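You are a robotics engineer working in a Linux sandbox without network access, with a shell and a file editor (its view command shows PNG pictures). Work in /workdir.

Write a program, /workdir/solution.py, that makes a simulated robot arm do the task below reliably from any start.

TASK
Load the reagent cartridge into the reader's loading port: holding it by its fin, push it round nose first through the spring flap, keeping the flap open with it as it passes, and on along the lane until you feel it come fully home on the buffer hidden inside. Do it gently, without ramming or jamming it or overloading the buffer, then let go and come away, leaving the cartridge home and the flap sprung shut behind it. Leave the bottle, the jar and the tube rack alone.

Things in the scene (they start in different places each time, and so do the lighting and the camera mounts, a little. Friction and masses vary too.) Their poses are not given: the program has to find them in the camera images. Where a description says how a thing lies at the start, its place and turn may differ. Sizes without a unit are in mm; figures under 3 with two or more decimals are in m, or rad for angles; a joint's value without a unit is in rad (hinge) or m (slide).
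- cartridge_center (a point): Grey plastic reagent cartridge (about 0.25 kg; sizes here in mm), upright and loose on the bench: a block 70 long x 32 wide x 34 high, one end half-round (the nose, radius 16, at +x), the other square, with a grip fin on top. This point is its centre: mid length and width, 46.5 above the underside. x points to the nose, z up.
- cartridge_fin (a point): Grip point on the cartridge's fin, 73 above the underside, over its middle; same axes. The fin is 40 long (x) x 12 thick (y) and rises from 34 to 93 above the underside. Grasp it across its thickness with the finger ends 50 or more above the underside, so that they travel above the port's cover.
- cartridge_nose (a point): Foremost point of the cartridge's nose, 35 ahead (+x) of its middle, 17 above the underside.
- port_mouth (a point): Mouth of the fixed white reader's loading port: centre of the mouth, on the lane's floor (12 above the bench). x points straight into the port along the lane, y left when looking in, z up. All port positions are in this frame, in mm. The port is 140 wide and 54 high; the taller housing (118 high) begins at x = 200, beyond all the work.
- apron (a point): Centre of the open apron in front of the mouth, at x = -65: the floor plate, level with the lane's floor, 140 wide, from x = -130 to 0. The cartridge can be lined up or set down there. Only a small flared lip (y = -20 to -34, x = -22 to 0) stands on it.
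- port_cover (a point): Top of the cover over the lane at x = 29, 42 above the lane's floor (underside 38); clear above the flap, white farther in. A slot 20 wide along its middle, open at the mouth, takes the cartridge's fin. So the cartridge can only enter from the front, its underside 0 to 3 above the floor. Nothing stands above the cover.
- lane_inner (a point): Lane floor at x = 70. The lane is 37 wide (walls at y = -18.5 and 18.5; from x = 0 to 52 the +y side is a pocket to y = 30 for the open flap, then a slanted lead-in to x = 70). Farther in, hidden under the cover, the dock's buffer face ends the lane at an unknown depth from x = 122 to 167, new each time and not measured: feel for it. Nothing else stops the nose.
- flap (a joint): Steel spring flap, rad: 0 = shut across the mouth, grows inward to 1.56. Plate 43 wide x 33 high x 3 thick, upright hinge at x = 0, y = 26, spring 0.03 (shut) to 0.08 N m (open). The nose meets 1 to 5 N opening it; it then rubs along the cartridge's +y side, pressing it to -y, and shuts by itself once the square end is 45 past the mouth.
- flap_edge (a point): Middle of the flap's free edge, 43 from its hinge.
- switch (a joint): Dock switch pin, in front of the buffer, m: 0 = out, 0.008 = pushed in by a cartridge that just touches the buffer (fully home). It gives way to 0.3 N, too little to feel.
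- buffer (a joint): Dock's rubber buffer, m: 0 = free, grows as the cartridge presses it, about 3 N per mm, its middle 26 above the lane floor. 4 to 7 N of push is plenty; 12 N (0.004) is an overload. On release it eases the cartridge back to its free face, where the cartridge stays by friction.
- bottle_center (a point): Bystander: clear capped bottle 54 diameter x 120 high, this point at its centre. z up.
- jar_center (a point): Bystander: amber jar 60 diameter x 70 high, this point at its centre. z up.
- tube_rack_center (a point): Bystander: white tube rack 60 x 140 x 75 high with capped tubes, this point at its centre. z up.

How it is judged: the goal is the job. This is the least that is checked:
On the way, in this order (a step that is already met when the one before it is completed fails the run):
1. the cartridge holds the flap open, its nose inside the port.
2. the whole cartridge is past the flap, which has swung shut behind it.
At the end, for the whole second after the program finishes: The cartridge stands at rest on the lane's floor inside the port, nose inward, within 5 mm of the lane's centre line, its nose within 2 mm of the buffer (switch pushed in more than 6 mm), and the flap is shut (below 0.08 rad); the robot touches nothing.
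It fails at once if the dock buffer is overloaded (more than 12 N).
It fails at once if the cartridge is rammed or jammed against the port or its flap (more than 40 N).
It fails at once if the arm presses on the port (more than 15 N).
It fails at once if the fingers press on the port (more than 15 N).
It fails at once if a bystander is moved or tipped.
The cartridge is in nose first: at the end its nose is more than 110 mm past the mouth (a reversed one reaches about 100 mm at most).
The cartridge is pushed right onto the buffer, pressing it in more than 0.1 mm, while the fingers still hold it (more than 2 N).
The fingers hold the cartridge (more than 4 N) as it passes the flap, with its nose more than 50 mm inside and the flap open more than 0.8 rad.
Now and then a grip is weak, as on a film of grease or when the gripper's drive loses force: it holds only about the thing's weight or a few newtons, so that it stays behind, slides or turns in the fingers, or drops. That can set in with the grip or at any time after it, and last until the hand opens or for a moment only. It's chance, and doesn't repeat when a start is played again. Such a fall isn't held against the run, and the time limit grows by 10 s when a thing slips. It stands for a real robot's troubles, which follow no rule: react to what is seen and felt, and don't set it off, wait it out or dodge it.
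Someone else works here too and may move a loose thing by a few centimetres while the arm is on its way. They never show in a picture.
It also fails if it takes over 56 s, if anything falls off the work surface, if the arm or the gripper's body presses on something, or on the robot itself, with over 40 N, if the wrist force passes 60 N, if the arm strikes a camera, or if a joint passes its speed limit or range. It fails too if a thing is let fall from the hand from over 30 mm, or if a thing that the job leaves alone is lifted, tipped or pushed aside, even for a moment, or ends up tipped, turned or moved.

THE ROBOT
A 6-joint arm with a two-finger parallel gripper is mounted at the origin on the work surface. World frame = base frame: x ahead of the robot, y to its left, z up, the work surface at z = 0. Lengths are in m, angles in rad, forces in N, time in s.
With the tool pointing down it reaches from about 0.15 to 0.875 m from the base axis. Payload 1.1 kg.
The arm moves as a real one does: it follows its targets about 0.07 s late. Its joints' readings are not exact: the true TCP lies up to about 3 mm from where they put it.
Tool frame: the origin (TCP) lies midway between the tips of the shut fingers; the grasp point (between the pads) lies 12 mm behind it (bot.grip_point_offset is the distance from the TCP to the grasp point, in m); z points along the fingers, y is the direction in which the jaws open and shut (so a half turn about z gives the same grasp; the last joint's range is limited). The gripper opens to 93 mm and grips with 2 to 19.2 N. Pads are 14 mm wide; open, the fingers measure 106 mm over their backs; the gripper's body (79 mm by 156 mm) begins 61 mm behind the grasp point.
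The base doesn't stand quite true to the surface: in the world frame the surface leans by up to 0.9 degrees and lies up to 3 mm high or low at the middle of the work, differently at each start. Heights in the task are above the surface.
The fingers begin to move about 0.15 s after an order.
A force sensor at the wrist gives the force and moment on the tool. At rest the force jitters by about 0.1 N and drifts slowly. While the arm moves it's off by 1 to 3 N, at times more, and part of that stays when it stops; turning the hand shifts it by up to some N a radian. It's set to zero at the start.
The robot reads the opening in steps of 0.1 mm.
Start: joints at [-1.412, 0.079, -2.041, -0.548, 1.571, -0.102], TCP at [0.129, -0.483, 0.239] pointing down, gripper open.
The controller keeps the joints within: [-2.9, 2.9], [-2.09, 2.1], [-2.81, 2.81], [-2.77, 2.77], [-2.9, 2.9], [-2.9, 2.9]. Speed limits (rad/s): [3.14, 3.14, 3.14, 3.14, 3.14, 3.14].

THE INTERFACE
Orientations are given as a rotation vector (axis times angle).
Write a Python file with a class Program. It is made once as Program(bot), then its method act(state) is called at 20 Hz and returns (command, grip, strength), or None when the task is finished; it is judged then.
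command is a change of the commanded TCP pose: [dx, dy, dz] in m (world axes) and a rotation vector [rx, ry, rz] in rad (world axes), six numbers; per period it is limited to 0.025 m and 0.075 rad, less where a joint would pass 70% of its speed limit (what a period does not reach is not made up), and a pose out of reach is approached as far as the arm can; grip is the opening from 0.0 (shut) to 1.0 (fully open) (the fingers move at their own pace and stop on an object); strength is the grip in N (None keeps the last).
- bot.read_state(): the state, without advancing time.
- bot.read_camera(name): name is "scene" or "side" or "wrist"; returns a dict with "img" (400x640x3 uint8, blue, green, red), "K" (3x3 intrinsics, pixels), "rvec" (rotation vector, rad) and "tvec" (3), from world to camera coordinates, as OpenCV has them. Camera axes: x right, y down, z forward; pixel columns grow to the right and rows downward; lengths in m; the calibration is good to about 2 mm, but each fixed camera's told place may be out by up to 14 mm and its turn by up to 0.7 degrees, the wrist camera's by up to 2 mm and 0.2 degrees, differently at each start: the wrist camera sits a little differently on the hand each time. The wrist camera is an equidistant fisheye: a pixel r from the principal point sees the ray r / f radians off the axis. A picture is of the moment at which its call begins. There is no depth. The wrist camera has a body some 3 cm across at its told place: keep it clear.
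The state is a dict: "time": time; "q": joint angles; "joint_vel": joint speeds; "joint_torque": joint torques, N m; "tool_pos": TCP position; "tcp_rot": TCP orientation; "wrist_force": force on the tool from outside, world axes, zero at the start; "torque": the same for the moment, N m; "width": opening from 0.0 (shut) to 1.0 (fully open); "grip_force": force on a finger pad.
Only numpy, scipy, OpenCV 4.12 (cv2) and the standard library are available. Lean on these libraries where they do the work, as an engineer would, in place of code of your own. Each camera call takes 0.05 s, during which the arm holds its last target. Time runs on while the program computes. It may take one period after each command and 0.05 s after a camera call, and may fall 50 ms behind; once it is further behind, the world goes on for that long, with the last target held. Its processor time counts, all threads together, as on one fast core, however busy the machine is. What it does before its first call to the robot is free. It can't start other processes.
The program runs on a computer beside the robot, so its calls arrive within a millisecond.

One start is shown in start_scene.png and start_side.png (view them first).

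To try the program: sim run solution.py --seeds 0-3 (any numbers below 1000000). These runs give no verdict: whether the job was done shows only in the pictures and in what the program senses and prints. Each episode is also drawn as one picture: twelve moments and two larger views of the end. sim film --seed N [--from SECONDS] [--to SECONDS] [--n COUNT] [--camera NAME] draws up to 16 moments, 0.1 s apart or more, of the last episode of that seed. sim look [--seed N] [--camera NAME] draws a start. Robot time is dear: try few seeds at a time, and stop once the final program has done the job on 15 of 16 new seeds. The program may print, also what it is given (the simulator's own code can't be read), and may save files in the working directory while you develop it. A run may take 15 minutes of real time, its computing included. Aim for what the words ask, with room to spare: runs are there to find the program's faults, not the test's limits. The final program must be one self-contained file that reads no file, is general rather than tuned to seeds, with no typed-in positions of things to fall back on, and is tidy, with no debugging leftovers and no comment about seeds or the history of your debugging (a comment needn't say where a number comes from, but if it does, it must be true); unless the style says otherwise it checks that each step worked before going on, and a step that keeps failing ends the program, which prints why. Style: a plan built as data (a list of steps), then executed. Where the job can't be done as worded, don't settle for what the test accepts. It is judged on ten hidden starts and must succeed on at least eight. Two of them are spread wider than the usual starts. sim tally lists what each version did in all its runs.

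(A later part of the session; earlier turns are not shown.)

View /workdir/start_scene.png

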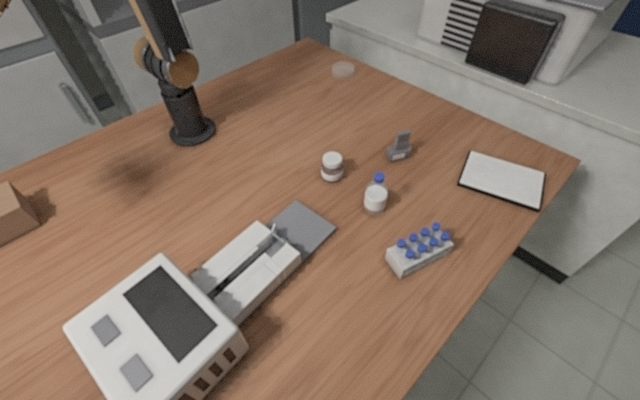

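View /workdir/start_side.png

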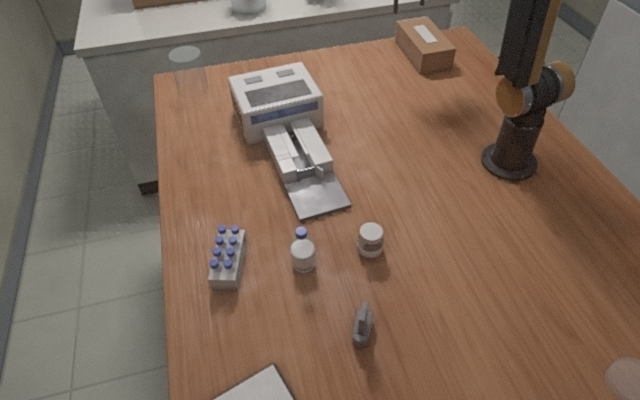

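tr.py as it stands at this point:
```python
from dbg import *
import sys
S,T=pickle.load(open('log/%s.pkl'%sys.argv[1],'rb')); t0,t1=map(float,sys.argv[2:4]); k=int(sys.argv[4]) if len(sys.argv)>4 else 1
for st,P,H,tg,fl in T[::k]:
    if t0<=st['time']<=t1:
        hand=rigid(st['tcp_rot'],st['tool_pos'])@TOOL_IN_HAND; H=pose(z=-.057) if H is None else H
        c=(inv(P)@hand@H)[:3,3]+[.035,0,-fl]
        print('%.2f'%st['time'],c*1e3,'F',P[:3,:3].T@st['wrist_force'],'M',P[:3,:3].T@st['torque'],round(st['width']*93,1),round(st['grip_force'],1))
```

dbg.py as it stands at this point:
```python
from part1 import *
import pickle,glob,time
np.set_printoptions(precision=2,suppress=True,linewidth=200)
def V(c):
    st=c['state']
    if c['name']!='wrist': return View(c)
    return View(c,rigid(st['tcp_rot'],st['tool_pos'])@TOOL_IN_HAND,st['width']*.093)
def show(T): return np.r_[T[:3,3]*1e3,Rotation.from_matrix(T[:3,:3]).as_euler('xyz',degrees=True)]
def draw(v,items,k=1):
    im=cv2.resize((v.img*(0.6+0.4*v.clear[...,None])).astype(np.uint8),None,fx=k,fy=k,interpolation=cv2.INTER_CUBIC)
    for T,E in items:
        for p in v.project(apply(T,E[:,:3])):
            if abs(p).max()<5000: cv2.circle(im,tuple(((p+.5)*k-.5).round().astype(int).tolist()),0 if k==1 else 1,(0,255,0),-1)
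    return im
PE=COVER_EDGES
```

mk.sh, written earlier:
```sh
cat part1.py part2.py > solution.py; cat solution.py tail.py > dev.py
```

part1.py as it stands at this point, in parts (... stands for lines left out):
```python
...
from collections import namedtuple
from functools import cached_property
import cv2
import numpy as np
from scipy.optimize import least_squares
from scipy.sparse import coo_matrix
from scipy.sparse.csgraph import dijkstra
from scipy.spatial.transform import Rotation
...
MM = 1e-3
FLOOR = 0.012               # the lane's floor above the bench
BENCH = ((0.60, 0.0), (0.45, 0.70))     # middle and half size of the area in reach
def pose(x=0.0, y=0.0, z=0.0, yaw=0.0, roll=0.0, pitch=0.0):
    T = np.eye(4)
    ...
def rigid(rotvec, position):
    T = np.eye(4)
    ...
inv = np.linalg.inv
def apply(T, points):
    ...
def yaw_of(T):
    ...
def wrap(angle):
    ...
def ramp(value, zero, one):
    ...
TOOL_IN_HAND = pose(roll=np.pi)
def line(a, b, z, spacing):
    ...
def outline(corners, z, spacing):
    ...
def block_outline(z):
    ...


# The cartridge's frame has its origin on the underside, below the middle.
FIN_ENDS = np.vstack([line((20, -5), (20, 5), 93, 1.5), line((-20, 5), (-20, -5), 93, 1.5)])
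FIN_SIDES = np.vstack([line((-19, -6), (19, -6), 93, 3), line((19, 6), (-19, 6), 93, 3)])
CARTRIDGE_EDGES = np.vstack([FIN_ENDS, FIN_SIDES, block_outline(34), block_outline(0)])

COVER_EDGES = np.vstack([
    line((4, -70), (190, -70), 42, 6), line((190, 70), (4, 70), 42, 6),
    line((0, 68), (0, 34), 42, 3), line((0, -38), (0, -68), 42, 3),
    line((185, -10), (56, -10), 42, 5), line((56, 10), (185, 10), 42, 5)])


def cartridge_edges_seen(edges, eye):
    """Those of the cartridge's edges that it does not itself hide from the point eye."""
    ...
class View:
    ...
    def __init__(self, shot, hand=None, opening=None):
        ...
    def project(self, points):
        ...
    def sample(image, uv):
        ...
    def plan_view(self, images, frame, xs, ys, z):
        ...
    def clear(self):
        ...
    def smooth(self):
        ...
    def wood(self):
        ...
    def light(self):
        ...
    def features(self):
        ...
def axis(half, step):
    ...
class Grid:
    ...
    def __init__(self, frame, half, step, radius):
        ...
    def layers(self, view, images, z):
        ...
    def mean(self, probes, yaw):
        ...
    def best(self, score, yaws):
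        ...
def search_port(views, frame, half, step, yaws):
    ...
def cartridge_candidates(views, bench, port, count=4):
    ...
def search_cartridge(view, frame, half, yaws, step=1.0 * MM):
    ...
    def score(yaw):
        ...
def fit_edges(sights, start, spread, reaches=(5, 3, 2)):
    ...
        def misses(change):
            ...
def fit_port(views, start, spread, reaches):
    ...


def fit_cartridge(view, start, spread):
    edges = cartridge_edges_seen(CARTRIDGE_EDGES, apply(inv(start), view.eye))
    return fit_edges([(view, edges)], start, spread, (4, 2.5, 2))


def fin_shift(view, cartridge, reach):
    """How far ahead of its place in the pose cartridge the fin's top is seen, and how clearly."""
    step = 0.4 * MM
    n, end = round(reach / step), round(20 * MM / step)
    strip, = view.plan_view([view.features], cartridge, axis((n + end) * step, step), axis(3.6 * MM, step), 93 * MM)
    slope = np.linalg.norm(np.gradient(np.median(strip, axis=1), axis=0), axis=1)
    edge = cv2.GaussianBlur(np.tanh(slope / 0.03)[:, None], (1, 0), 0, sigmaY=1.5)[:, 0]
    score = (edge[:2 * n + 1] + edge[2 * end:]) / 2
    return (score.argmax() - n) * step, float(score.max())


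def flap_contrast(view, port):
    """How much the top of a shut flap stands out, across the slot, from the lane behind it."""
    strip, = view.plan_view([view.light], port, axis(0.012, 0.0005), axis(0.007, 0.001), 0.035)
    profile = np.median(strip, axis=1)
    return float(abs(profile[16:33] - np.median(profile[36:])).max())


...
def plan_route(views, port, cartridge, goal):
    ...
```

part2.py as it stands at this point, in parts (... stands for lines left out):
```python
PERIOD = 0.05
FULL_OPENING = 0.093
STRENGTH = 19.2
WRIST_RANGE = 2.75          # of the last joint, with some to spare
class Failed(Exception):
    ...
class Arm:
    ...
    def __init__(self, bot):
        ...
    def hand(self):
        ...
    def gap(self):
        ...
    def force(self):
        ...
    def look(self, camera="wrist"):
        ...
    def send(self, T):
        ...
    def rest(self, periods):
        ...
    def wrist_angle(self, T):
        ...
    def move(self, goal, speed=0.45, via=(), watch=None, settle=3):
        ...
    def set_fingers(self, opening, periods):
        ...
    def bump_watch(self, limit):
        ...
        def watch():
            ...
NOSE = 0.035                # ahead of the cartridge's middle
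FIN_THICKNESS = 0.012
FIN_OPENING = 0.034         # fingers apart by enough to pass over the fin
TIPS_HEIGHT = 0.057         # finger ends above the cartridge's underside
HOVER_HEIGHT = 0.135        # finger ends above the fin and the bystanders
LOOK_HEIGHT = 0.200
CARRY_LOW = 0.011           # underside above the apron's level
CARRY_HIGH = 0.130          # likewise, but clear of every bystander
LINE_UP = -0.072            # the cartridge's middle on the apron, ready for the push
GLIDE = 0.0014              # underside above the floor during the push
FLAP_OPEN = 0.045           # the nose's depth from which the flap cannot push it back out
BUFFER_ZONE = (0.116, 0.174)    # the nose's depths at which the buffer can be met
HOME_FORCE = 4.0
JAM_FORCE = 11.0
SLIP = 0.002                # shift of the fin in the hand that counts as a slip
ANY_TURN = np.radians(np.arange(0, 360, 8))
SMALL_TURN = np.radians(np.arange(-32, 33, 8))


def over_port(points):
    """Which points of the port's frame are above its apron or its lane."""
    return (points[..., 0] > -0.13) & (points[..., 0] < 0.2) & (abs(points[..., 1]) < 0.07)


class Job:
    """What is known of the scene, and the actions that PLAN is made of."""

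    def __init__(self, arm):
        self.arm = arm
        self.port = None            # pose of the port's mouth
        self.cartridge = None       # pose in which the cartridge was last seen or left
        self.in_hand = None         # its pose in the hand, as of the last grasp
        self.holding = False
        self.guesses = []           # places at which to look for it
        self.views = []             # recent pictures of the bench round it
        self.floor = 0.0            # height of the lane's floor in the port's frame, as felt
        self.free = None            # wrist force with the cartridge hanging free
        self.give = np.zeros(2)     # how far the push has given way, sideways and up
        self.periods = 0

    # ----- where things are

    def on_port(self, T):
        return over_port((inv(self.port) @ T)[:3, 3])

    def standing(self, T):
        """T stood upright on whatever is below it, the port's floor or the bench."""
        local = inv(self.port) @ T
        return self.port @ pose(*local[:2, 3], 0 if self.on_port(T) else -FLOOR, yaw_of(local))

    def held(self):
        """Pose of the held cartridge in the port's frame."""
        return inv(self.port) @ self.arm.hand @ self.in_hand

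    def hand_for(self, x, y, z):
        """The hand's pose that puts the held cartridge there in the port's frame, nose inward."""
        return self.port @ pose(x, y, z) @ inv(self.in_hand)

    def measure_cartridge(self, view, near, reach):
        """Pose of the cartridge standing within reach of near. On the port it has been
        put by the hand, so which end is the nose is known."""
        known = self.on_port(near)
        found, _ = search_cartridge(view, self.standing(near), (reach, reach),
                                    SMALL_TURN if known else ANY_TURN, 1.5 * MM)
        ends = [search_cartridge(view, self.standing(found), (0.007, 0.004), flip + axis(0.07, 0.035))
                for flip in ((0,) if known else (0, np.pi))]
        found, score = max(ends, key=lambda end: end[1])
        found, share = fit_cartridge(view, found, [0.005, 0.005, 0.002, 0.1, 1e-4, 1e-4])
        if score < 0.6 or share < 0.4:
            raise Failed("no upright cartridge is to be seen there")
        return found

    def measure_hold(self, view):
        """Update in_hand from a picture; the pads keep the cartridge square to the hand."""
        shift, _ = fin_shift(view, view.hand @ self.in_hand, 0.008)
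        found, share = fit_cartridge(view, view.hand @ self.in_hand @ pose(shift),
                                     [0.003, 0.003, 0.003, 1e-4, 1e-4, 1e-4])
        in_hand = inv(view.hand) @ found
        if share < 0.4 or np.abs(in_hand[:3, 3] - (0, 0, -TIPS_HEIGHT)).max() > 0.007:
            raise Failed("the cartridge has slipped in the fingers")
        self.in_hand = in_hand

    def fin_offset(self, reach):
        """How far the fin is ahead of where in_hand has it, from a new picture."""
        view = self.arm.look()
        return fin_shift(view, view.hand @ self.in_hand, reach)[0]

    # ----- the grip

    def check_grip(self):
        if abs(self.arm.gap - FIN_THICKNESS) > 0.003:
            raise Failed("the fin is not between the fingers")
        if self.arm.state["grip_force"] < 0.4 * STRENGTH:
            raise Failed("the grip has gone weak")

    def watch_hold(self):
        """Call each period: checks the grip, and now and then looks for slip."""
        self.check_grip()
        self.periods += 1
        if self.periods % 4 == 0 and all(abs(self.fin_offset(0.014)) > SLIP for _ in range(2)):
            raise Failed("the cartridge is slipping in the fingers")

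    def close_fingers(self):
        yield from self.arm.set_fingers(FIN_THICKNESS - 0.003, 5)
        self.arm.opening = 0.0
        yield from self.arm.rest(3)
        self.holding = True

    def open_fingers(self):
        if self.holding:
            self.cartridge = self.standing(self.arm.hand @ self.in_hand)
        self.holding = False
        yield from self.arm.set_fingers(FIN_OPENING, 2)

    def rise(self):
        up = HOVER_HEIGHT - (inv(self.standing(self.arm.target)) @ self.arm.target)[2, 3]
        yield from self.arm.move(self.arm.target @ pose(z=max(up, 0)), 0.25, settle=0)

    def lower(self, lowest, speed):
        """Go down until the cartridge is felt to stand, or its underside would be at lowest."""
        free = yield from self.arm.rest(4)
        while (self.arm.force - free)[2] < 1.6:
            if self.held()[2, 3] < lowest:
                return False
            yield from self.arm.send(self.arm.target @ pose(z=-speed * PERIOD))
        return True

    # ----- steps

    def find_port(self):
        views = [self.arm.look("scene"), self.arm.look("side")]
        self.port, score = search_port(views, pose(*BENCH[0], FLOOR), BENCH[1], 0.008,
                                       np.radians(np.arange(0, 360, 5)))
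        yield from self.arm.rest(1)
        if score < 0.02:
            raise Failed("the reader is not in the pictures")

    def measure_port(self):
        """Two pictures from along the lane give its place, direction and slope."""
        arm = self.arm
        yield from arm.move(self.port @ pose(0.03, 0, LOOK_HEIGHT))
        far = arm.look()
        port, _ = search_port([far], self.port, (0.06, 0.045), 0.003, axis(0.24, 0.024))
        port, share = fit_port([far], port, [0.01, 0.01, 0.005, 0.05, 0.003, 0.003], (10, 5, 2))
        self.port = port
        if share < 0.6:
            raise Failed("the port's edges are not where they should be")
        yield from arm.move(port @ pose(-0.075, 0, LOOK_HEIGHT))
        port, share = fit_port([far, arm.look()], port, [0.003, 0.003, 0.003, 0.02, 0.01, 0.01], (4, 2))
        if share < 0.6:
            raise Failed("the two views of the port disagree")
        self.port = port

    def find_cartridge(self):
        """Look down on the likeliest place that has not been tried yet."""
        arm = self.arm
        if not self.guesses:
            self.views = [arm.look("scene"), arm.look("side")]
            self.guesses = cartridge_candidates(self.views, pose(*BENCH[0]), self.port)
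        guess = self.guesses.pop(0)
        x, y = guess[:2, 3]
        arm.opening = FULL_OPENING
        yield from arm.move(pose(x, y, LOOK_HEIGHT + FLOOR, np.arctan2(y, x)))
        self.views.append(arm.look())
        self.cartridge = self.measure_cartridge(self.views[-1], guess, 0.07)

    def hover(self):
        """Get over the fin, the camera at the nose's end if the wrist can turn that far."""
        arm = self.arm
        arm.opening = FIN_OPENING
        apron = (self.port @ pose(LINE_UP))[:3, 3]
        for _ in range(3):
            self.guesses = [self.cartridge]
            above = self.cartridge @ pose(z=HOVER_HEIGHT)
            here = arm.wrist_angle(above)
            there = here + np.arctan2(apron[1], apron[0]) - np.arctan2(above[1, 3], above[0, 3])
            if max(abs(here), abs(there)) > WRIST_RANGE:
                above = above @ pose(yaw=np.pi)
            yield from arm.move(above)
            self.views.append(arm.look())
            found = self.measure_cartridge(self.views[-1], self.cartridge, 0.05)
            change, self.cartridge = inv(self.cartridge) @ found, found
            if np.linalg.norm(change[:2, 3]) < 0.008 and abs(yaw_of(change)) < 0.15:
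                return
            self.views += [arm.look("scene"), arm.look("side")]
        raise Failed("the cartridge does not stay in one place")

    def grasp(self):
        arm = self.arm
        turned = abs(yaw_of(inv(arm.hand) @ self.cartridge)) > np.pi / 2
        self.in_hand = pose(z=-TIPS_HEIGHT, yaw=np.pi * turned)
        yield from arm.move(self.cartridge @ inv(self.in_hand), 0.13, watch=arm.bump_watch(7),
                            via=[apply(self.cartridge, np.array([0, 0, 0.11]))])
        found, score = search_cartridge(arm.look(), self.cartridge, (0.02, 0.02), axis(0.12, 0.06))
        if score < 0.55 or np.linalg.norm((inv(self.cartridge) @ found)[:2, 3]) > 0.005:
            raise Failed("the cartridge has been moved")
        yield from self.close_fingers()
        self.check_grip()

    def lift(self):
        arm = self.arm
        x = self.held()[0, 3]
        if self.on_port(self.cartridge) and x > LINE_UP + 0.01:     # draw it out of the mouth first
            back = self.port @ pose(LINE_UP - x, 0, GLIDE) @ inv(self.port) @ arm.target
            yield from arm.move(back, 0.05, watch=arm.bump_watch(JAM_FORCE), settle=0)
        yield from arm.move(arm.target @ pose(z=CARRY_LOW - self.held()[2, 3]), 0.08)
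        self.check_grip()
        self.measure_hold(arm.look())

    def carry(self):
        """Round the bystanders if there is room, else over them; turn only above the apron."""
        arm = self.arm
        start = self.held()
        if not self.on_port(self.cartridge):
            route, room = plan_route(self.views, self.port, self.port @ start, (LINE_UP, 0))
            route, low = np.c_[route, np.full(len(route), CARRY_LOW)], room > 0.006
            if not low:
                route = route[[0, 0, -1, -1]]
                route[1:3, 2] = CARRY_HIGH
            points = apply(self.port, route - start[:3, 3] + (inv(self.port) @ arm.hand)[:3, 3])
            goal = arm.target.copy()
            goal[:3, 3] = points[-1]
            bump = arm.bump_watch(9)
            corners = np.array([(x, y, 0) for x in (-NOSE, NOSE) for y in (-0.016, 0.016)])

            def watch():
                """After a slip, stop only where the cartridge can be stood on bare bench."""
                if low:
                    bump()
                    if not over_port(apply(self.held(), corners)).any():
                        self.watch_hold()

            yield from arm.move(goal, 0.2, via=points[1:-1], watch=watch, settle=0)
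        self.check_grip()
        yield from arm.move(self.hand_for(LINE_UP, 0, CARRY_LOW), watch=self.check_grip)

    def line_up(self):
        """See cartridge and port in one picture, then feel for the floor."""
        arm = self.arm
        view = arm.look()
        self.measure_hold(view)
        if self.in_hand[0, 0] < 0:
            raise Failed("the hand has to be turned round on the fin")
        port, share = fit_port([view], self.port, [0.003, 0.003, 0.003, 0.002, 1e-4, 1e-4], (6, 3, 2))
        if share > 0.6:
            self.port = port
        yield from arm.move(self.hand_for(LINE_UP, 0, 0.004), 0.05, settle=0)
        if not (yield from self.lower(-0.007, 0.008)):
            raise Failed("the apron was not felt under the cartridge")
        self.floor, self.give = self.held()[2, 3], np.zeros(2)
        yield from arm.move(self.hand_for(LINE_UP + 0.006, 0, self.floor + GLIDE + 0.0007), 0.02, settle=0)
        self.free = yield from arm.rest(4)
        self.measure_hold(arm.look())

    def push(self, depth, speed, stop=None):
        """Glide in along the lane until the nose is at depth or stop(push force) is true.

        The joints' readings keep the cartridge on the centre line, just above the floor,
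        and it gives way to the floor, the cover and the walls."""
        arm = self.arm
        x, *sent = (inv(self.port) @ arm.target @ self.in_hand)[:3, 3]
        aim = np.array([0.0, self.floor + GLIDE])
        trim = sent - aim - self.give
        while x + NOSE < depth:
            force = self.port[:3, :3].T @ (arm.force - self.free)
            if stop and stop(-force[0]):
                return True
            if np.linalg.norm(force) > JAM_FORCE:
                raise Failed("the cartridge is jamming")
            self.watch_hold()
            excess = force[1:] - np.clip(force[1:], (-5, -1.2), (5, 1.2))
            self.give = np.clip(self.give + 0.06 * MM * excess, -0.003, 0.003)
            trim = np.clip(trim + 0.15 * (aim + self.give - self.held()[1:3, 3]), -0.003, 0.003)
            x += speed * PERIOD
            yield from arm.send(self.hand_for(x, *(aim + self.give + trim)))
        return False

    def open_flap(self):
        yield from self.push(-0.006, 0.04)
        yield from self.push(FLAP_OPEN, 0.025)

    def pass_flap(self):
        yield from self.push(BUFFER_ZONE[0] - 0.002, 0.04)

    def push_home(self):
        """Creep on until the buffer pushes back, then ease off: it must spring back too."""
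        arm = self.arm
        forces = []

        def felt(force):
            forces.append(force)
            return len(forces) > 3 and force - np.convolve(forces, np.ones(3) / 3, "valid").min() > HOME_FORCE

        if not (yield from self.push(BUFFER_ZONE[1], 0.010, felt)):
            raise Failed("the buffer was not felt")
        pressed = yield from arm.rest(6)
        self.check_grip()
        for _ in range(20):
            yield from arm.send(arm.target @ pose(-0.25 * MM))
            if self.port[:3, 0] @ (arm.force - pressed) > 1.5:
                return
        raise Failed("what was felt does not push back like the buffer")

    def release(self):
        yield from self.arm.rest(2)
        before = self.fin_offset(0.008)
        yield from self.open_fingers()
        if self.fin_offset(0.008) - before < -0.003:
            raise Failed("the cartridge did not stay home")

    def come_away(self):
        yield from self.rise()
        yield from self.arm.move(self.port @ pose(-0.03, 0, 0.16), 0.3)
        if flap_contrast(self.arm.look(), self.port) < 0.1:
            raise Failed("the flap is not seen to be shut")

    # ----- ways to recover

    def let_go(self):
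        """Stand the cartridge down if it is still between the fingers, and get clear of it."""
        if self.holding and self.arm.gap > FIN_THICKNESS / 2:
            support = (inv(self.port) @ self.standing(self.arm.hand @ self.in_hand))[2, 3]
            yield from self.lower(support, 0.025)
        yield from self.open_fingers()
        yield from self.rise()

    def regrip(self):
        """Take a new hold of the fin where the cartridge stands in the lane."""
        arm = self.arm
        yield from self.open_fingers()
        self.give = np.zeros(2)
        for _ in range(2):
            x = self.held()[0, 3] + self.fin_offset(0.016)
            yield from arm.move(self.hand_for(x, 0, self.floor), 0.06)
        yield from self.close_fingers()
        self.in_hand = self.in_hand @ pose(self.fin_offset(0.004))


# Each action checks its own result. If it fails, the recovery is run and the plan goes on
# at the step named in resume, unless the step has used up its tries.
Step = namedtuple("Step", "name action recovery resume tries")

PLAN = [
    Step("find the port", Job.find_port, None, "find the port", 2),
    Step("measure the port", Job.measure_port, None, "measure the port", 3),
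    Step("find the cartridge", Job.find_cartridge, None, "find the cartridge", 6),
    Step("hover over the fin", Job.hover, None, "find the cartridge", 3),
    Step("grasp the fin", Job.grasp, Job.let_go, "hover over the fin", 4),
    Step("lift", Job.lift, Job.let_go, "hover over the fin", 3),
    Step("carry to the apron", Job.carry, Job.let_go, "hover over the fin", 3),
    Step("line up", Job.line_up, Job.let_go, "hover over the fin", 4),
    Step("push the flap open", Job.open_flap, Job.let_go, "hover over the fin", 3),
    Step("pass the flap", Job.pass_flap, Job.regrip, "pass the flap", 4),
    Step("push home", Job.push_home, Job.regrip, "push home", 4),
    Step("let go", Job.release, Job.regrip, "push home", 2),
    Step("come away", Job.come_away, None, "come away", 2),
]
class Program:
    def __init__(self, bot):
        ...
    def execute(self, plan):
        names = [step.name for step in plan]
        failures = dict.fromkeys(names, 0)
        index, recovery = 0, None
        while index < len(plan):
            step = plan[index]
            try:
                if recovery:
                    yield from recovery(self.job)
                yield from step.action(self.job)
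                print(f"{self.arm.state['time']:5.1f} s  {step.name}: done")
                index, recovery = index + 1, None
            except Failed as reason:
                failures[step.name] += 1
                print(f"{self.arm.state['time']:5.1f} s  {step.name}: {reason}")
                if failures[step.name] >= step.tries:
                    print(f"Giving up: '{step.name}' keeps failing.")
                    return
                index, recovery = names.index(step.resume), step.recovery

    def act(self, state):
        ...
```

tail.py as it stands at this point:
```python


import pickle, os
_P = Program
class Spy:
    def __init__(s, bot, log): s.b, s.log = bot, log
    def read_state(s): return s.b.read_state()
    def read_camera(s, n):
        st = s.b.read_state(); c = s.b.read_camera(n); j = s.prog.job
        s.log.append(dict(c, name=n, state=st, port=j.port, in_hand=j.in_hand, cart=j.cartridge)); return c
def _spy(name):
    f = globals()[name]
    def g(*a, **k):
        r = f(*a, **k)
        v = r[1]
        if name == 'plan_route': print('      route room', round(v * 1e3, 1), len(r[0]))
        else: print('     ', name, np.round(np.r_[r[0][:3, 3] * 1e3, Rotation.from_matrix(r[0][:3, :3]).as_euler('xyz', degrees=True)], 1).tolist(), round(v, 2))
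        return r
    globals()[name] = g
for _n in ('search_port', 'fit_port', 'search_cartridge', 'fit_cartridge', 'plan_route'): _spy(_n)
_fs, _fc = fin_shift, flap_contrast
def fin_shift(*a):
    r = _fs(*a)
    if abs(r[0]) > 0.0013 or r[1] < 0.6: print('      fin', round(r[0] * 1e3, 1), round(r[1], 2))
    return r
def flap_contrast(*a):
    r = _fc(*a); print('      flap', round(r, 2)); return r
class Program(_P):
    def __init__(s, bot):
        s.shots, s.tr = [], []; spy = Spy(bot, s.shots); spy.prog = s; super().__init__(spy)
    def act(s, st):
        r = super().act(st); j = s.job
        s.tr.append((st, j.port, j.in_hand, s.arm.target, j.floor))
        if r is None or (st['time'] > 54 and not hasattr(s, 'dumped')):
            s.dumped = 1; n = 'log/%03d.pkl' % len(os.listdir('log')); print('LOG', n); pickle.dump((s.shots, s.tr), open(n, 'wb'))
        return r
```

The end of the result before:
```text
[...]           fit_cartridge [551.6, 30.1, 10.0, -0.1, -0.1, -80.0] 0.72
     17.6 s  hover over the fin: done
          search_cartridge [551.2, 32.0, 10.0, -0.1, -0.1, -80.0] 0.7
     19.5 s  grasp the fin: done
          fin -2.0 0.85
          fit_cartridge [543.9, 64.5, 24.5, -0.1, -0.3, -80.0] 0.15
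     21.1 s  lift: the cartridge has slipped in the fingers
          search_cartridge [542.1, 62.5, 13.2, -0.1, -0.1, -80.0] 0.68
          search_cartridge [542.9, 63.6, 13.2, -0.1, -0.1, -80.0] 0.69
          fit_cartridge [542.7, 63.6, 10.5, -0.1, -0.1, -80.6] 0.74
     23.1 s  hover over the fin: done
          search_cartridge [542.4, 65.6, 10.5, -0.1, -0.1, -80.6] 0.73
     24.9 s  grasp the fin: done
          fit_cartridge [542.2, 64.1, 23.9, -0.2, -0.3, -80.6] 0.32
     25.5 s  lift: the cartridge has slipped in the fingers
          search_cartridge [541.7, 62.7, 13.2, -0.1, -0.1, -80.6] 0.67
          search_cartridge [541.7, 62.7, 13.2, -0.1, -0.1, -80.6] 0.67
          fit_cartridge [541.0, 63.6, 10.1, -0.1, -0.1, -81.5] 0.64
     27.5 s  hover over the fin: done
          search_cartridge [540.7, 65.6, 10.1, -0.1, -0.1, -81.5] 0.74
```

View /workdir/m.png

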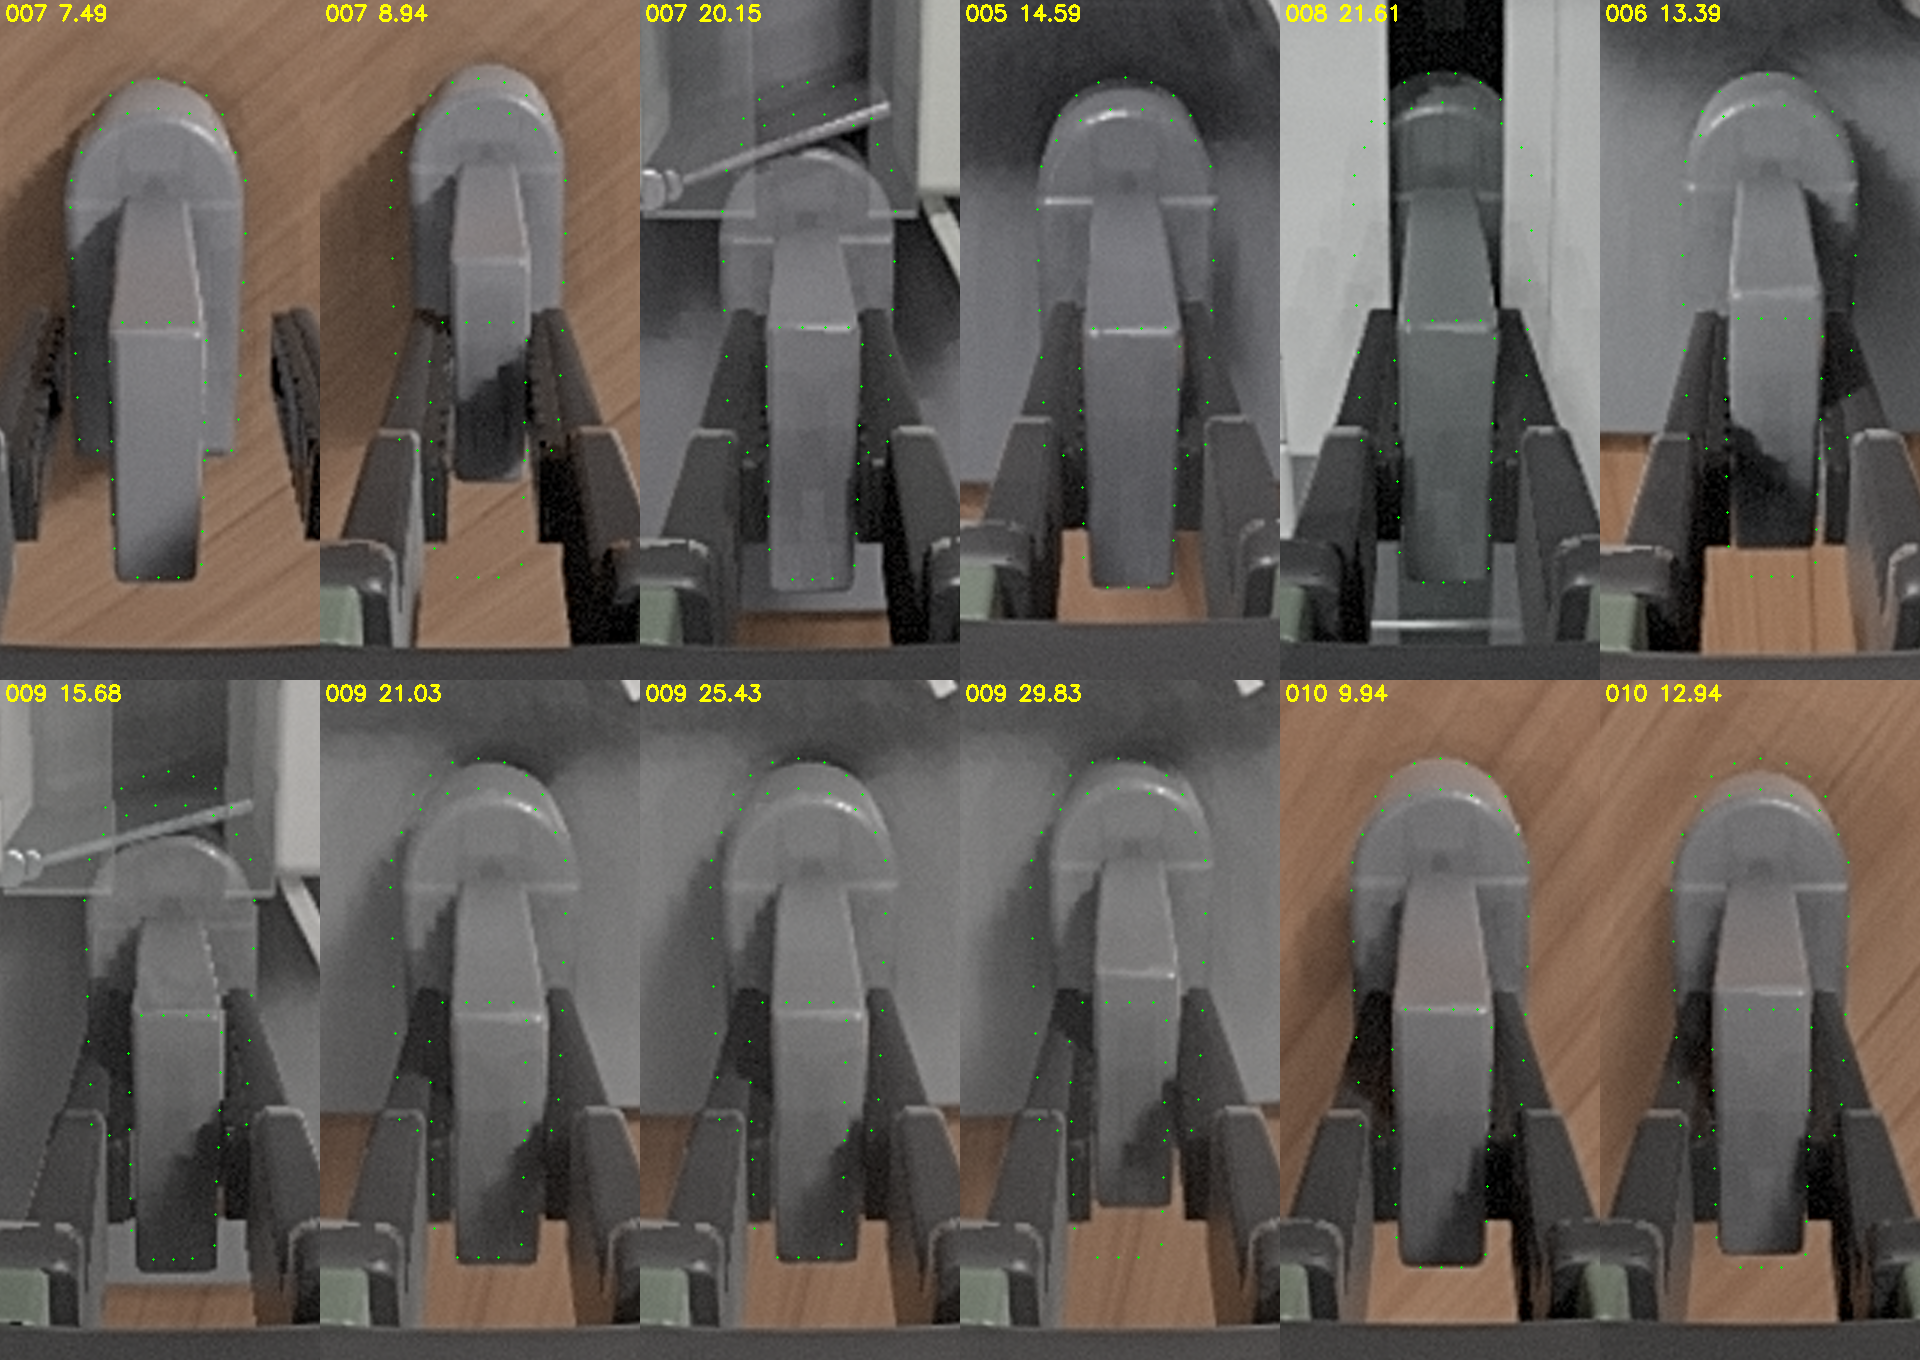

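```bash
cd /workdir; python3 tr.py 007 19 21.0 2; echo; python3 tr.py 009 14.6 16.6 2; echo; python3 - <<'E'
from dbg import *
S,T=pickle.load(open('log/007.pkl','rb'))
f=np.array([s[0]['wrist_force'] for s in T]); i=np.linalg.norm(f,axis=1).argmax(); print(T[i][0]['time'],f[i-6:i+6])
E
grep -A90 '^seed 3: ran' o1.txt | grep ' s  ' | head -24
```

```text
19.05 [-12.13  -0.15   1.22] F [-0.31  0.02 -3.  ] M [-0.01  0.04  0.  ] 11.9 19.2
19.15 [-8.35 -0.03  1.26] F [ 0.    0.42 -3.43] M [0.   0.01 0.  ] 11.9 19.2
19.30 [-4.17 -0.1   1.22] F [ 0.01  0.28 -2.8 ] M [-0.    0.02 -0.  ] 11.9 19.2
19.40 [-1.78 -0.    1.25] F [-0.43  0.21 -2.8 ] M [-0.01  0.21 -0.  ] 11.9 19.2
19.55 [0.41 0.15 1.38] F [-1.62  0.37 -1.83] M [-0.08  0.32 -0.01] 11.9 19.2
19.65 [2.79 0.31 1.6 ] F [-1.86  0.04 -0.73] M [-0.09  0.36 -0.01] 11.9 19.2
19.80 [5.55 0.42 1.76] F [-1.95  0.43 -0.16] M [-0.02  0.46 -0.  ] 11.9 19.2
19.90 [7.98 0.58 2.13] F [-3.17 -0.3   1.55] M [-0.06  0.54 -0.  ] 11.9 19.2
20.05 [10.73  0.57  2.55] F [-3.48 -0.25  2.44] M [-0.04  0.58  0.  ] 11.9 19.2
20.15 [13.22  0.39  2.86] F [-2.6   0.04  1.69] M [0.13 0.55 0.02] 11.9 19.2
20.35 [15.29  0.2   3.06] F [-3.11  0.53  2.81] M [0.24 0.55 0.03] 11.9 19.2
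20.45 [15.33  0.17  3.05] F [-2.66  0.72  3.16] M [0.27 0.56 0.03] 11.9 19.2
20.55 [15.5  -0.15  2.1 ] F [-2.06  1.01  2.84] M [0.24 0.41 0.03] 11.9 19.2
20.65 [15.69  0.47  1.5 ] F [-4.75 -3.1  12.24] M [-0.71  0.84 -0.05] 11.9 19.2
20.75 [16.47 -0.79  0.34] F [ 0.34 -0.14  0.23] M [0.01 0.02 0.  ] 17.5 0.0
20.85 [16.36 -1.52 -0.98] F [ 0.37  0.09 -0.25] M [ 0.    0.01 -0.  ] 31.4 0.0
20.95 [16.06 -1.49 -1.14] F [ 0.22  0.4  -0.06] M [-0.    0.    0.01] 33.7 0.0

14.63 [-11.99  -0.03   1.23] F [ 0.26  0.   -3.32] M [-0.01  0.01 -0.  ] 11.9 19.2
14.78 [-7.72  0.17  1.25] F [-0.07  0.01 -3.43] M [0.   0.04 0.  ] 11.9 19.2
14.88 [-3.98  0.17  1.29] F [ 0.59 -0.28 -2.98] M [-0.   -0.01  0.  ] 11.9 19.2
15.03 [-1.37  0.03  1.23] F [-1.7  -0.06 -2.22] M [-0.06  0.3  -0.01] 11.9 19.2
15.13 [0.75 0.34 1.59] F [-1.81 -0.61 -1.  ] M [-0.11  0.36 -0.01] 11.9 19.2
15.28 [3.4  0.43 1.79] F [-1.99  0.12 -0.78] M [-0.04  0.41 -0.01] 11.9 19.2
15.38 [5.82 0.54 2.1 ] F [-2.26 -0.53  0.07] M [-0.05  0.49  0.  ] 11.9 19.2
15.58 [8.5  0.48 2.38] F [-3.15 -0.16  2.19] M [0.02 0.53 0.01] 11.9 19.2
15.68 [11.01  0.27  2.55] F [-2.96  0.87  1.79] M [0.22 0.51 0.02] 11.9 19.2
15.88 [13.1  -0.03  2.64] F [-2.88  1.43  2.44] M [0.32 0.48 0.03] 11.9 19.2
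15.98 [13.28 -0.42  2.43] F [-2.3   1.17  0.62] M [0.26 0.36 0.02] 11.9 19.2
16.08 [13.29 -0.46  2.41] F [-2.18  0.65  0.7 ] M [0.24 0.36 0.02] 11.9 19.2
16.18 [14.08 -1.06  2.18] F [ 0.01 -0.43 -0.2 ] M [-0.01  0.01  0.01] 17.5 0.0
16.28 [14.17 -1.32  2.02] F [ 0.23 -0.29 -0.05] M [0.01 0.01 0.  ] 31.4 0.0
16.38 [14.12 -1.48  1.96] F [ 0.06  0.27 -0.13] M [ 0.01  0.   -0.  ] 33.7 0.0
16.48 [13.64 -2.69  4.9 ] F [-0.01 -0.27 -0.83] M [ 0.02 -0.    0.  ] 34.0 0.0
16.58 [13.31 -3.35 16.05] F [-0.52  0.52 -1.61] M [-0.  0. -0.] 34.0 0.0

20.6 [[ 0.55  3.05  2.77]
 [ 0.26  3.14  2.81]
 [ 0.65  3.18  3.01]
 [ 0.48  2.71  3.17]
 [ 0.85  2.58  3.44]
 [ 0.82  2.12  2.86]
 [-4.07  5.66 15.14]
 [-3.58  4.49 12.21]
 [-3.59  4.53 12.1 ]
 [-0.12 -0.35  0.23]
 [ 0.12 -0.36 -0.39]
 [ 0.12 -0.36 -0.25]]
      0.3 s  find the port: done
      2.8 s  measure the port: done
      4.8 s  find the cartridge: done
      6.2 s  hover over the fin: done
      8.2 s  grasp the fin: done
      9.0 s  lift: the cartridge has slipped in the fingers
     10.3 s  hover over the fin: done
     12.2 s  grasp the fin: done
     13.1 s  lift: done
     15.9 s  carry to the apron: done
     18.4 s  line up: done
     20.2 s  push the flap open: the cartridge is slipping in the fingers
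     22.2 s  hover over the fin: done
     24.0 s  grasp the fin: done
     25.6 s  lift: done
     25.8 s  carry to the apron: done
     28.2 s  line up: done
     31.8 s  push the flap open: done
     34.0 s  pass the flap: done
     36.7 s  push home: done
     37.2 s  let go: done
     38.7 s  come away: done
      0.5 s  find the port: done
      3.1 s  measure the port: done
```

```bash
cd /workdir; python3 - <<'E'
s=open('part1.py').read()
a=s.index('def fin_shift'); b=s.index('def flap_contrast')
s=s[:a]+'''def cross_edge_curves(view, cartridge, reach):
    """For each of CROSS_EDGES, how much the picture looks like it when it is shifted by
    -reach to reach rows from where the pose cartridge puts it."""
    grey = np.log(cv2.cvtColor(view.img, cv2.COLOR_BGR2GRAY).astype(np.float32) + 20)
    ridge = -cv2.Sobel(cv2.GaussianBlur(grey, (0, 0), 1.0), -1, 0, 2, ksize=1)
    rows = np.c_[np.zeros(2 * reach + 1), np.arange(-reach, reach + 1)]
    curves = [view.sample(ridge, view.project(apply(cartridge, edge))[:, None] + rows) for edge in CROSS_EDGES]
    curves = np.tanh(np.maximum([np.median(c, axis=0) for c in curves], 0) / 0.012).astype(np.float32)
    return cv2.GaussianBlur(cv2.dilate(curves, np.ones((1, 2))), (3, 1), 0.7)


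def slip_of(view, cartridge, slips):
    """Which of the poses slips, taken from the pose cartridge, the picture shows best, and by
    how much it beats those that are too small to matter (0 to 1)."""
    reach = 70
    curves = cross_edge_curves(view, cartridge, reach)
    marks = np.array([[edge[len(edge) // 2, 0], 0, edge[0, 2], 1] for edge in CROSS_EDGES])
    moved = (slips @ marks.T).transpose(0, 2, 1)[..., :3]
    rows = view.project(apply(cartridge, moved))[..., 1] - view.project(apply(cartridge, marks[:, :3]))[:, 1]
    index = np.clip(np.round(rows).astype(int) + reach, 0, 2 * reach)
    score = curves[np.arange(len(marks)), index] @ CROSS_WEIGHTS
    small = np.abs(rows).max(1) < 4
    return slips[score.argmax()], float(score.max() - score[small].max())


def possible_slips(slides, drops, turns):
    """Poses of a cartridge that has slid along its length, sunk, and turned about the grip."""
    x, z, a = (v.ravel() for v in np.meshgrid(slides, drops, turns))
    T = np.tile(np.eye(4), (len(x), 1, 1))
    T[:, :3, :3] = Rotation.from_euler("y", a[:, None]).as_matrix()
    T[:, :3, 3] = np.c_[x, 0 * x, z + 0.07] - 0.07 * T[:, :3, 2]
    return T


'''+s[b:]
s=s.replace('''
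COVER_EDGES =''','''
# Edges across the cartridge that the wrist camera sees from the nose's end, near the middle:
# the nose's foot and top, the seam behind the nose, and the ends of the fin's top.
CROSS_EDGES = [MM * np.array(points, float) for points in (
    [(19 + np.sqrt(256 - y * y), y, 0) for y in range(-6, 7)],
    [(19 + np.sqrt(256 - y * y), y, 34) for y in range(-6, 7)],
    [(19, y, 34) for y in (-9.5, -9, -8.5, -8, 8, 8.5, 9, 9.5)],
    [(20, y, 93) for y in np.linspace(-4, 4, 13)],
    [(-20, y, 93) for y in np.linspace(-4, 4, 13)])]
CROSS_WEIGHTS = np.array([0.14, 0.25, 0.18, 0.25, 0.18])

COVER_EDGES =''')
open('part1.py','w').write(s)
E
cat > t7.py <<'E'
from dbg import *
import sys
SL=possible_slips(np.arange(-16,6.1,1)*MM,np.arange(-24,3.1,1.5)*MM,np.radians(np.arange(-9,16.1,1.5))); print(len(SL))
for f in sys.argv[1:]:
    S,T=pickle.load(open(f,'rb')); out=[]; t=time.process_time(); n=0
    for c in S:
        if c['name']=='wrist' and c['in_hand'] is not None and abs(c['state']['width']*93-12)<2:
            v=V(c); H=c['in_hand']
            if abs(H[1,3])<1e-9: continue
            s,m=slip_of(v,v.hand@H,SL); n+=1; p=show(s@pose(z=.07))
            if m>.08: out.append('%.1f:%.2f(%d,%d,%d)'%(c['state']['time'],m,p[0],p[2]-70,p[4]))
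    print(f,n,round((time.process_time()-t)/n,3),' '.join(out))
E
OMP_NUM_THREADS=1 python3 t7.py log/*.pkl
```

```text
7429
log/000.pkl 52 0.014 
log/001.pkl 45 0.014 9.2:0.15(-8,-22,-4) 9.5:0.11(-3,-3,0) 10.0:0.09(-3,-3,0) 10.5:0.11(-4,1,-4) 10.7:0.13(-3,-3,0) 11.0:0.13(-3,-3,0) 12.6:0.18(-6,-16,-2) 14.9:0.20(-6,-16,-2) 15.1:0.20(-6,-16,-2) 15.3:0.16(-6,-16,-2) 15.6:0.24(4,-19,15) 15.8:0.09(-6,-16,-2) 16.1:0.11(-3,-11,-4) 16.3:0.21(-1,1,3) 16.6:0.11(-2,-1,1) 16.8:0.11(4,-19,15) 17.1:0.12(-6,-16,-2) 17.1:0.11(-6,-16,-2) 17.4:0.08(5,-14,15) 17.6:0.20(4,-19,15) 17.9:0.26(4,-19,15) 18.1:0.17(4,-19,15) 18.4:0.17(4,-19,15) 18.6:0.16(4,-21,15) 18.9:0.20(4,-19,15) 19.1:0.11(-1,-8,-5) 19.4:0.13(-10,-8,12) 20.6:0.10(-2,-1,1) 21.1:0.14(-2,-1,1) 21.4:0.08(-2,-1,1) 21.9:0.12(4,-19,15) 23.2:0.10(-6,-23,-9)
log/002.pkl 62 0.011 19.5:0.09(0,3,1) 19.7:0.10(0,0,1) 29.1:0.13(0,0,1)
log/003.pkl 51 0.011 
log/004.pkl 37 0.01 
log/005.pkl 47 0.009 10.2:0.15(-6,1,13)
log/006.pkl 55 0.01 9.7:0.09(-3,-3,0) 13.4:0.38(0,-4,1) 15.4:0.22(-2,-1,1) 16.6:0.12(0,0,1) 23.1:0.13(0,0,1) 24.1:0.08(0,0,1) 26.1:0.09(0,0,1) 26.4:0.10(0,0,1) 26.6:0.16(0,3,3) 26.9:0.13(0,0,1) 27.1:0.15(0,3,3) 27.6:0.12(4,-16,13)
log/007.pkl 47 0.011 19.6:0.15(-3,-3,3) 19.9:0.25(-2,1,4) 20.1:0.47(-2,3,7) 20.2:0.44(-4,1,7)
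log/008.pkl 43 0.012 23.3:0.22(-5,-7,0)
log/009.pkl 13 0.01 15.1:0.22(0,1,4) 15.4:0.24(-1,1,5) 15.4:0.41(-1,3,5) 15.7:0.38(-2,1,7) 15.7:0.49(-4,1,7)
log/010.pkl 59 0.01 12.2:0.28(-1,-1,3) 12.4:0.29(-1,-1,3) 12.7:0.26(-1,-1,3) 12.9:0.37(-1,-3,3) 13.0:0.40(-1,-3,3)
log/011.pkl 53 0.01 10.7:0.16(-4,-4,0) 10.9:0.16(-1,-1,-2)
```

```bash
cd /workdir; python3 - <<'E'
s=open('part2.py').read()
def cut(a,b,new):
    global s
    i=s.index(a); j=s.index(b,i); s=s[:i]+new+s[j:]
def rep(a,b):
    global s
    assert a in s,a
    s=s.replace(a,b)
rep('''JAM_FORCE = 11.0
SLIP = 0.002                # shift of the fin in the hand that counts as a slip
''','''JAM_FORCE = 10.0
SLIP_MARGIN = 0.28          # how much better a slip must match the picture to be believed
''')
rep('''SMALL_TURN = np.radians(np.arange(-32, 33, 8))
''','''SMALL_TURN = np.radians(np.arange(-32, 33, 8))
ANY_SLIP = possible_slips(np.arange(-16, 7) * MM, np.arange(-24, 4, 1.5) * MM, np.radians(np.arange(-9, 13, 1.5)))
SLIDES = possible_slips(axis(0.024, 0.5 * MM), axis(0.0015, 0.5 * MM), 0)
NO_SLIP = possible_slips(axis(0.003, 0.25 * MM), axis(0.003, 0.5 * MM), 0)
''')
cut("        self.holding = False\n        self.guesses","    # ----- where things",'''        self.mark = None            # the pose in the hand from which slip is measured
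        self.side = 0.0             # how far to the side of the TCP the camera sees a held fin
        self.holding = False
        self.guesses = []           # places at which to look for it
        self.views = []             # recent pictures of the bench round it
        self.floor = None           # height of the lane's floor in the port's frame, as felt
        self.free = None            # wrist force with the cartridge hanging free
        self.give = np.zeros(2)     # how far the push has given way, sideways and up
        self.stop_depth = None      # the nose's depth when a push last met something firm
        self.periods = 0

''')
cut("    def measure_hold","    # ----- the grip",'''    def measure_side(self, view):
        """The pads centre the fin, so where it is seen gives the camera's own error."""
        fits = [fit_cartridge(view, view.hand @ pose(y=y) @ self.in_hand, [0.002, 0.003, 0.002, 1e-4, 1e-4, 1e-4])
                for y in (-0.002, 0, 0.002)]
        found, share = max(fits, key=lambda fit: fit[1])
        if share > 0.5:
            self.side = (inv(view.hand) @ found)[1, 3]

    def slip(self, slips):
        """The best of slips and its margin, from a new picture."""
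        view = self.arm.look()
        return slip_of(view, view.hand @ self.mark, slips)

''')
cut("    def watch_hold","    def open_fingers",'''    def check_hold(self, margin=SLIP_MARGIN):
        self.check_grip()
        if all(self.slip(ANY_SLIP)[1] > margin for _ in range(2)):
            raise Failed("the cartridge has slipped in the fingers")

    def watch_hold(self):
        """Call each period: checks the grip, and now and then looks for slip."""
        self.periods += 1
        if self.periods % 4:
            self.check_grip()
        else:
            self.check_hold()

    def close_fingers(self):
        """Take hold of the standing cartridge and note how it sits in the hand."""
        yield from self.arm.set_fingers(FIN_THICKNESS - 0.003, 5)
        self.arm.opening = 0.0
        yield from self.arm.rest(2)
        self.holding = True
        self.check_grip()
        view = self.arm.look()
        if not self.on_port(self.cartridge):
            self.measure_side(view)
        self.in_hand[1, 3] = self.side
        self.mark = pose(*self.in_hand[:3, 3])
        self.mark = self.mark @ slip_of(view, view.hand @ self.mark, NO_SLIP)[0]

''')
cut("    def lower(self","    # ----- steps",'''    def lower(self, lowest, speed):
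        """Go down until the cartridge is felt to stand, and return its height in the port's
        frame; None if it gets as low as lowest without."""
        arm = self.arm
        free = yield from arm.rest(4)
        while (arm.force - free)[2] < 1.6:
            if self.held()[2, 3] < lowest:
                return None
            yield from arm.send(arm.target @ pose(z=-speed * PERIOD))
        height = self.held()[2, 3]
        yield from arm.send(arm.target @ pose(z=speed * 2 * PERIOD))
        return height

''')
cut("        yield from self.close_fingers()\n        self.check_grip()\n\n    def lift","    def carry",'''        self.in_hand[:3, 3] = (inv(arm.hand) @ self.cartridge)[:3, 3]
        yield from self.close_fingers()
        self.floor = self.held()[2, 3] if self.on_port(self.cartridge) else None

    def lift(self):
        """Off the bench, or just off the port's floor and back out of its mouth."""
        arm = self.arm
        standing = arm.force
        if self.floor is None:
            yield from arm.move(arm.target @ pose(z=CARRY_LOW - self.held()[2, 3]), 0.08)
        else:
            back = self.port @ pose(min(LINE_UP - self.held()[0, 3], 0)) @ inv(self.port)
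            yield from arm.move(arm.target @ pose(z=0.002), 0.02, settle=0)
            yield from arm.move(back @ arm.target, 0.08, watch=arm.bump_watch(JAM_FORCE), settle=0)
        weightless = self.floor is None and (standing - arm.force)[2] < 1.0
        self.check_hold(SLIP_MARGIN / 2 if weightless else SLIP_MARGIN)

''')
rep("        if not self.on_port(self.cartridge):\n            route","        if self.floor is None:\n            route")
rep('''        yield from arm.move(self.hand_for(LINE_UP, 0, CARRY_LOW), watch=self.check_grip)''','''        height = CARRY_LOW if self.floor is None else self.floor + 0.002
        yield from arm.move(self.hand_for(LINE_UP, 0, height), 0.1, watch=self.check_grip)''')
cut("    def line_up","    def push(self",'''    def line_up(self):
        """Measure the port again from where the push starts, and feel for its floor."""
        arm = self.arm
        if self.in_hand[0, 0] < 0:
            raise Failed("the hand has to be turned round on the fin")
        self.check_hold()
        port, share = fit_port([arm.look()], self.port, [0.003, 0.003, 0.003, 0.002, 1e-4, 1e-4], (6, 3, 2))
        if share < 0.6:
            raise Failed("the port is not seen ahead of the cartridge")
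        self.port = port @ pose(z=(inv(port) @ self.port)[2, 3])
        if self.floor is None:
            yield from arm.move(self.hand_for(LINE_UP, 0, 0.004), 0.05, settle=0)
            self.floor = yield from self.lower(-0.009, 0.008)
            if self.floor is None:
                raise Failed("the apron was not felt under the cartridge")
        yield from arm.move(self.hand_for(LINE_UP + 0.006, 0, self.floor + GLIDE + 0.0007), 0.03, settle=0)
        self.free = yield from arm.rest(4)
        self.give = np.zeros(2)

''')
rep('''        self.check_grip()
        for _ in range(20):''','''        slip, margin = self.slip(ANY_SLIP)
        depth = apply(self.held() @ slip, np.array([NOSE, 0, 0.026]))[0]
        again, self.stop_depth = self.stop_depth and abs(depth - self.stop_depth) < 0.004, depth
        if margin > SLIP_MARGIN and not again:
            raise Failed("the cartridge has slipped, and may only be wedged")
        for _ in range(20):''')
cut("    def release","    def come_away",'''    def release(self):
        yield from self.arm.rest(2)
        yield from self.open_fingers()
        slide, margin = self.slip(SLIDES)
        if margin > SLIP_MARGIN and (self.held() @ slide)[0, 3] + NOSE < self.stop_depth - 0.005:
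            raise Failed("the cartridge did not stay home")

''')
cut("    def let_go","# Each action checks",'''    def let_go(self):
        """Stand the cartridge down if it still hangs in the fingers, and get clear of it."""
        if self.holding and self.arm.gap > FIN_THICKNESS / 2:
            support = (inv(self.port) @ self.standing(self.arm.hand @ self.in_hand))[2, 3]
            if self.held()[2, 3] > support + 0.007:
                yield from self.lower(support + 0.002, 0.018)
        yield from self.open_fingers()
        yield from self.rise()

    def regrip(self):
        """Take a new hold of the fin where the cartridge stands in the lane."""
        arm = self.arm
        lost = arm.gap < FIN_THICKNESS / 2
        yield from self.open_fingers()
        if lost:
            yield from arm.move(arm.target @ pose(-0.03), 0.08)
        for _ in range(2):
            slide, _ = self.slip(SLIDES)
            yield from arm.move(self.hand_for(self.held()[0, 3] + slide[0, 3], 0, self.floor), 0.06)
            if abs(slide[0, 3]) < 0.004:
                break
        self.give = np.zeros(2)
        self.in_hand[0, 3] += self.slip(SLIDES)[0][0, 3]
        yield from self.close_fingers()


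''')
rep('''keeps failing.")
''','''keeps failing.")
                    if step.recovery:
                        yield from self.job.let_go()
''')
rep('"hover over the fin", 3),\n    Step("carry','"hover over the fin", 4),\n    Step("carry')
open('part2.py','w').write(s)
s=open('tail.py').read()
i=s.index('_fs, _fc'); j=s.index('def flap_contrast')
s=s[:i]+'''_fs, _fc = slip_of, flap_contrast
def slip_of(*a):
    r = _fs(*a); p = r[0] @ pose(z=.07)
    if r[1] > 0.17 or a[2] is not ANY_SLIP: print('      slip', len(a[2]), np.round([p[0, 3] * 1e3, p[2, 3] * 1e3 - 70, np.degrees(p[0, 2])], 1).tolist(), round(r[1], 2))
    return r
'''+s[j:]
s=s.replace("cart=j.cartridge","cart=j.cartridge, mark=j.mark").replace("s.arm.target, j.floor)","s.arm.target, j.floor or 0)").replace("in_hand=j.in_hand","in_hand=None if j.in_hand is None else j.in_hand.copy()")
open('tail.py','w').write(s)
E
sh mk.sh; sim run dev.py --seeds 1,3,7,9,10,11 > o2.txt; grep -v -E 'search_|fit_|drawn|printed' o2.txt | grep -v -E '(port|cartridge|fin|up|apron|lift): done'
```

```text
seed 1: ran (27.65 s, 0.85 s of it while the program computed)
  peaks (forces smoothed over 0.04 s; joint_speed as a share of its limit): {'wrist_N': 5.16, 'joint_speed': 0.44}
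          slip 325 [-2.8, -2.5, 0.0] 0.02
          route room 12.0 60
     18.3 s  push the flap open: done
     20.5 s  pass the flap: done
     24.2 s  push home: done
          slip 679 [0.0, -1.5, 0.0] 0.0
     24.7 s  let go: done
          flap 0.51
     26.3 s  come away: done
    LOG log/014.pkl
seed 3: ran (25.78 s, 0.78 s of it while the program computed)
  peaks (forces smoothed over 0.04 s; joint_speed as a share of its limit): {'wrist_N': 5.36, 'joint_speed': 0.48}; upsets: ['cartridge was moved 25 mm at 3.2 s']
          slip 325 [-1.5, 0.0, 0.0] 0.0
          route room 20.0 43
     17.6 s  push the flap open: done
     19.7 s  pass the flap: done
     22.4 s  push home: done
          slip 679 [-0.5, -1.5, 0.0] 0.0
     22.9 s  let go: done
          flap 0.79
     24.4 s  come away: done
    LOG log/012.pkl
seed 7: ran (28.74 s, 0.54 s of it while the program computed)
  peaks (forces smoothed over 0.04 s; joint_speed as a share of its limit): {'wrist_N': 5.47, 'joint_speed': 0.45}
          slip 325 [-2.5, -0.5, 0.0] 0.23
          route room 8.0 40
     19.4 s  push the flap open: done
     21.6 s  pass the flap: done
     25.4 s  push home: done
          slip 679 [1.5, -1.5, 0.0] 0.13
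     25.9 s  let go: done
          flap 0.77
     27.4 s  come away: done
    LOG log/013.pkl
seed 9: ran (29.38 s, 0.93 s of it while the program computed)
  peaks (forces smoothed over 0.04 s; joint_speed as a share of its limit): {'wrist_N': 5.54, 'joint_speed': 0.44}; upsets: ['cartridge was moved 22 mm at 5.5 s']
          slip 325 [-1.0, 0.0, 0.0] 0.0
          route room 8.0 24
     17.5 s  push the flap open: done
     19.7 s  pass the flap: done
     25.8 s  push home: done
          slip 679 [-1.5, -1.5, 0.0] 0.0
     26.3 s  let go: done
          flap 0.67
     27.9 s  come away: done
    LOG log/015.pkl
seed 10: ran (32.07 s, 0.27 s of it while the program computed)
  peaks (forces smoothed over 0.04 s; joint_speed as a share of its limit): {'wrist_N': 5.18, 'joint_speed': 0.44}
          slip 325 [-0.2, 2.5, 0.0] 0.01
          route room 16.0 128
     21.4 s  push the flap open: done
     23.6 s  pass the flap: done
     28.6 s  push home: done
          slip 679 [-1.5, -1.5, 0.0] 0.0
     29.1 s  let go: done
          flap 0.78
     30.7 s  come away: done
    LOG log/016.pkl
seed 11: ran (28.61 s, 0.61 s of it while the program computed)
  peaks (forces smoothed over 0.04 s; joint_speed as a share of its limit): {'wrist_N': 5.26, 'joint_speed': 0.46}
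          slip 325 [-2.8, -1.5, 0.0] 0.07
          route room 16.0 50
     20.3 s  push the flap open: done
     22.5 s  pass the flap: done
     25.2 s  push home: done
          slip 679 [0.0, -1.5, 0.0] 0.0
     25.7 s  let go: done
          flap 1.02
     27.2 s  come away: done
    LOG log/017.pkl
6 run
```

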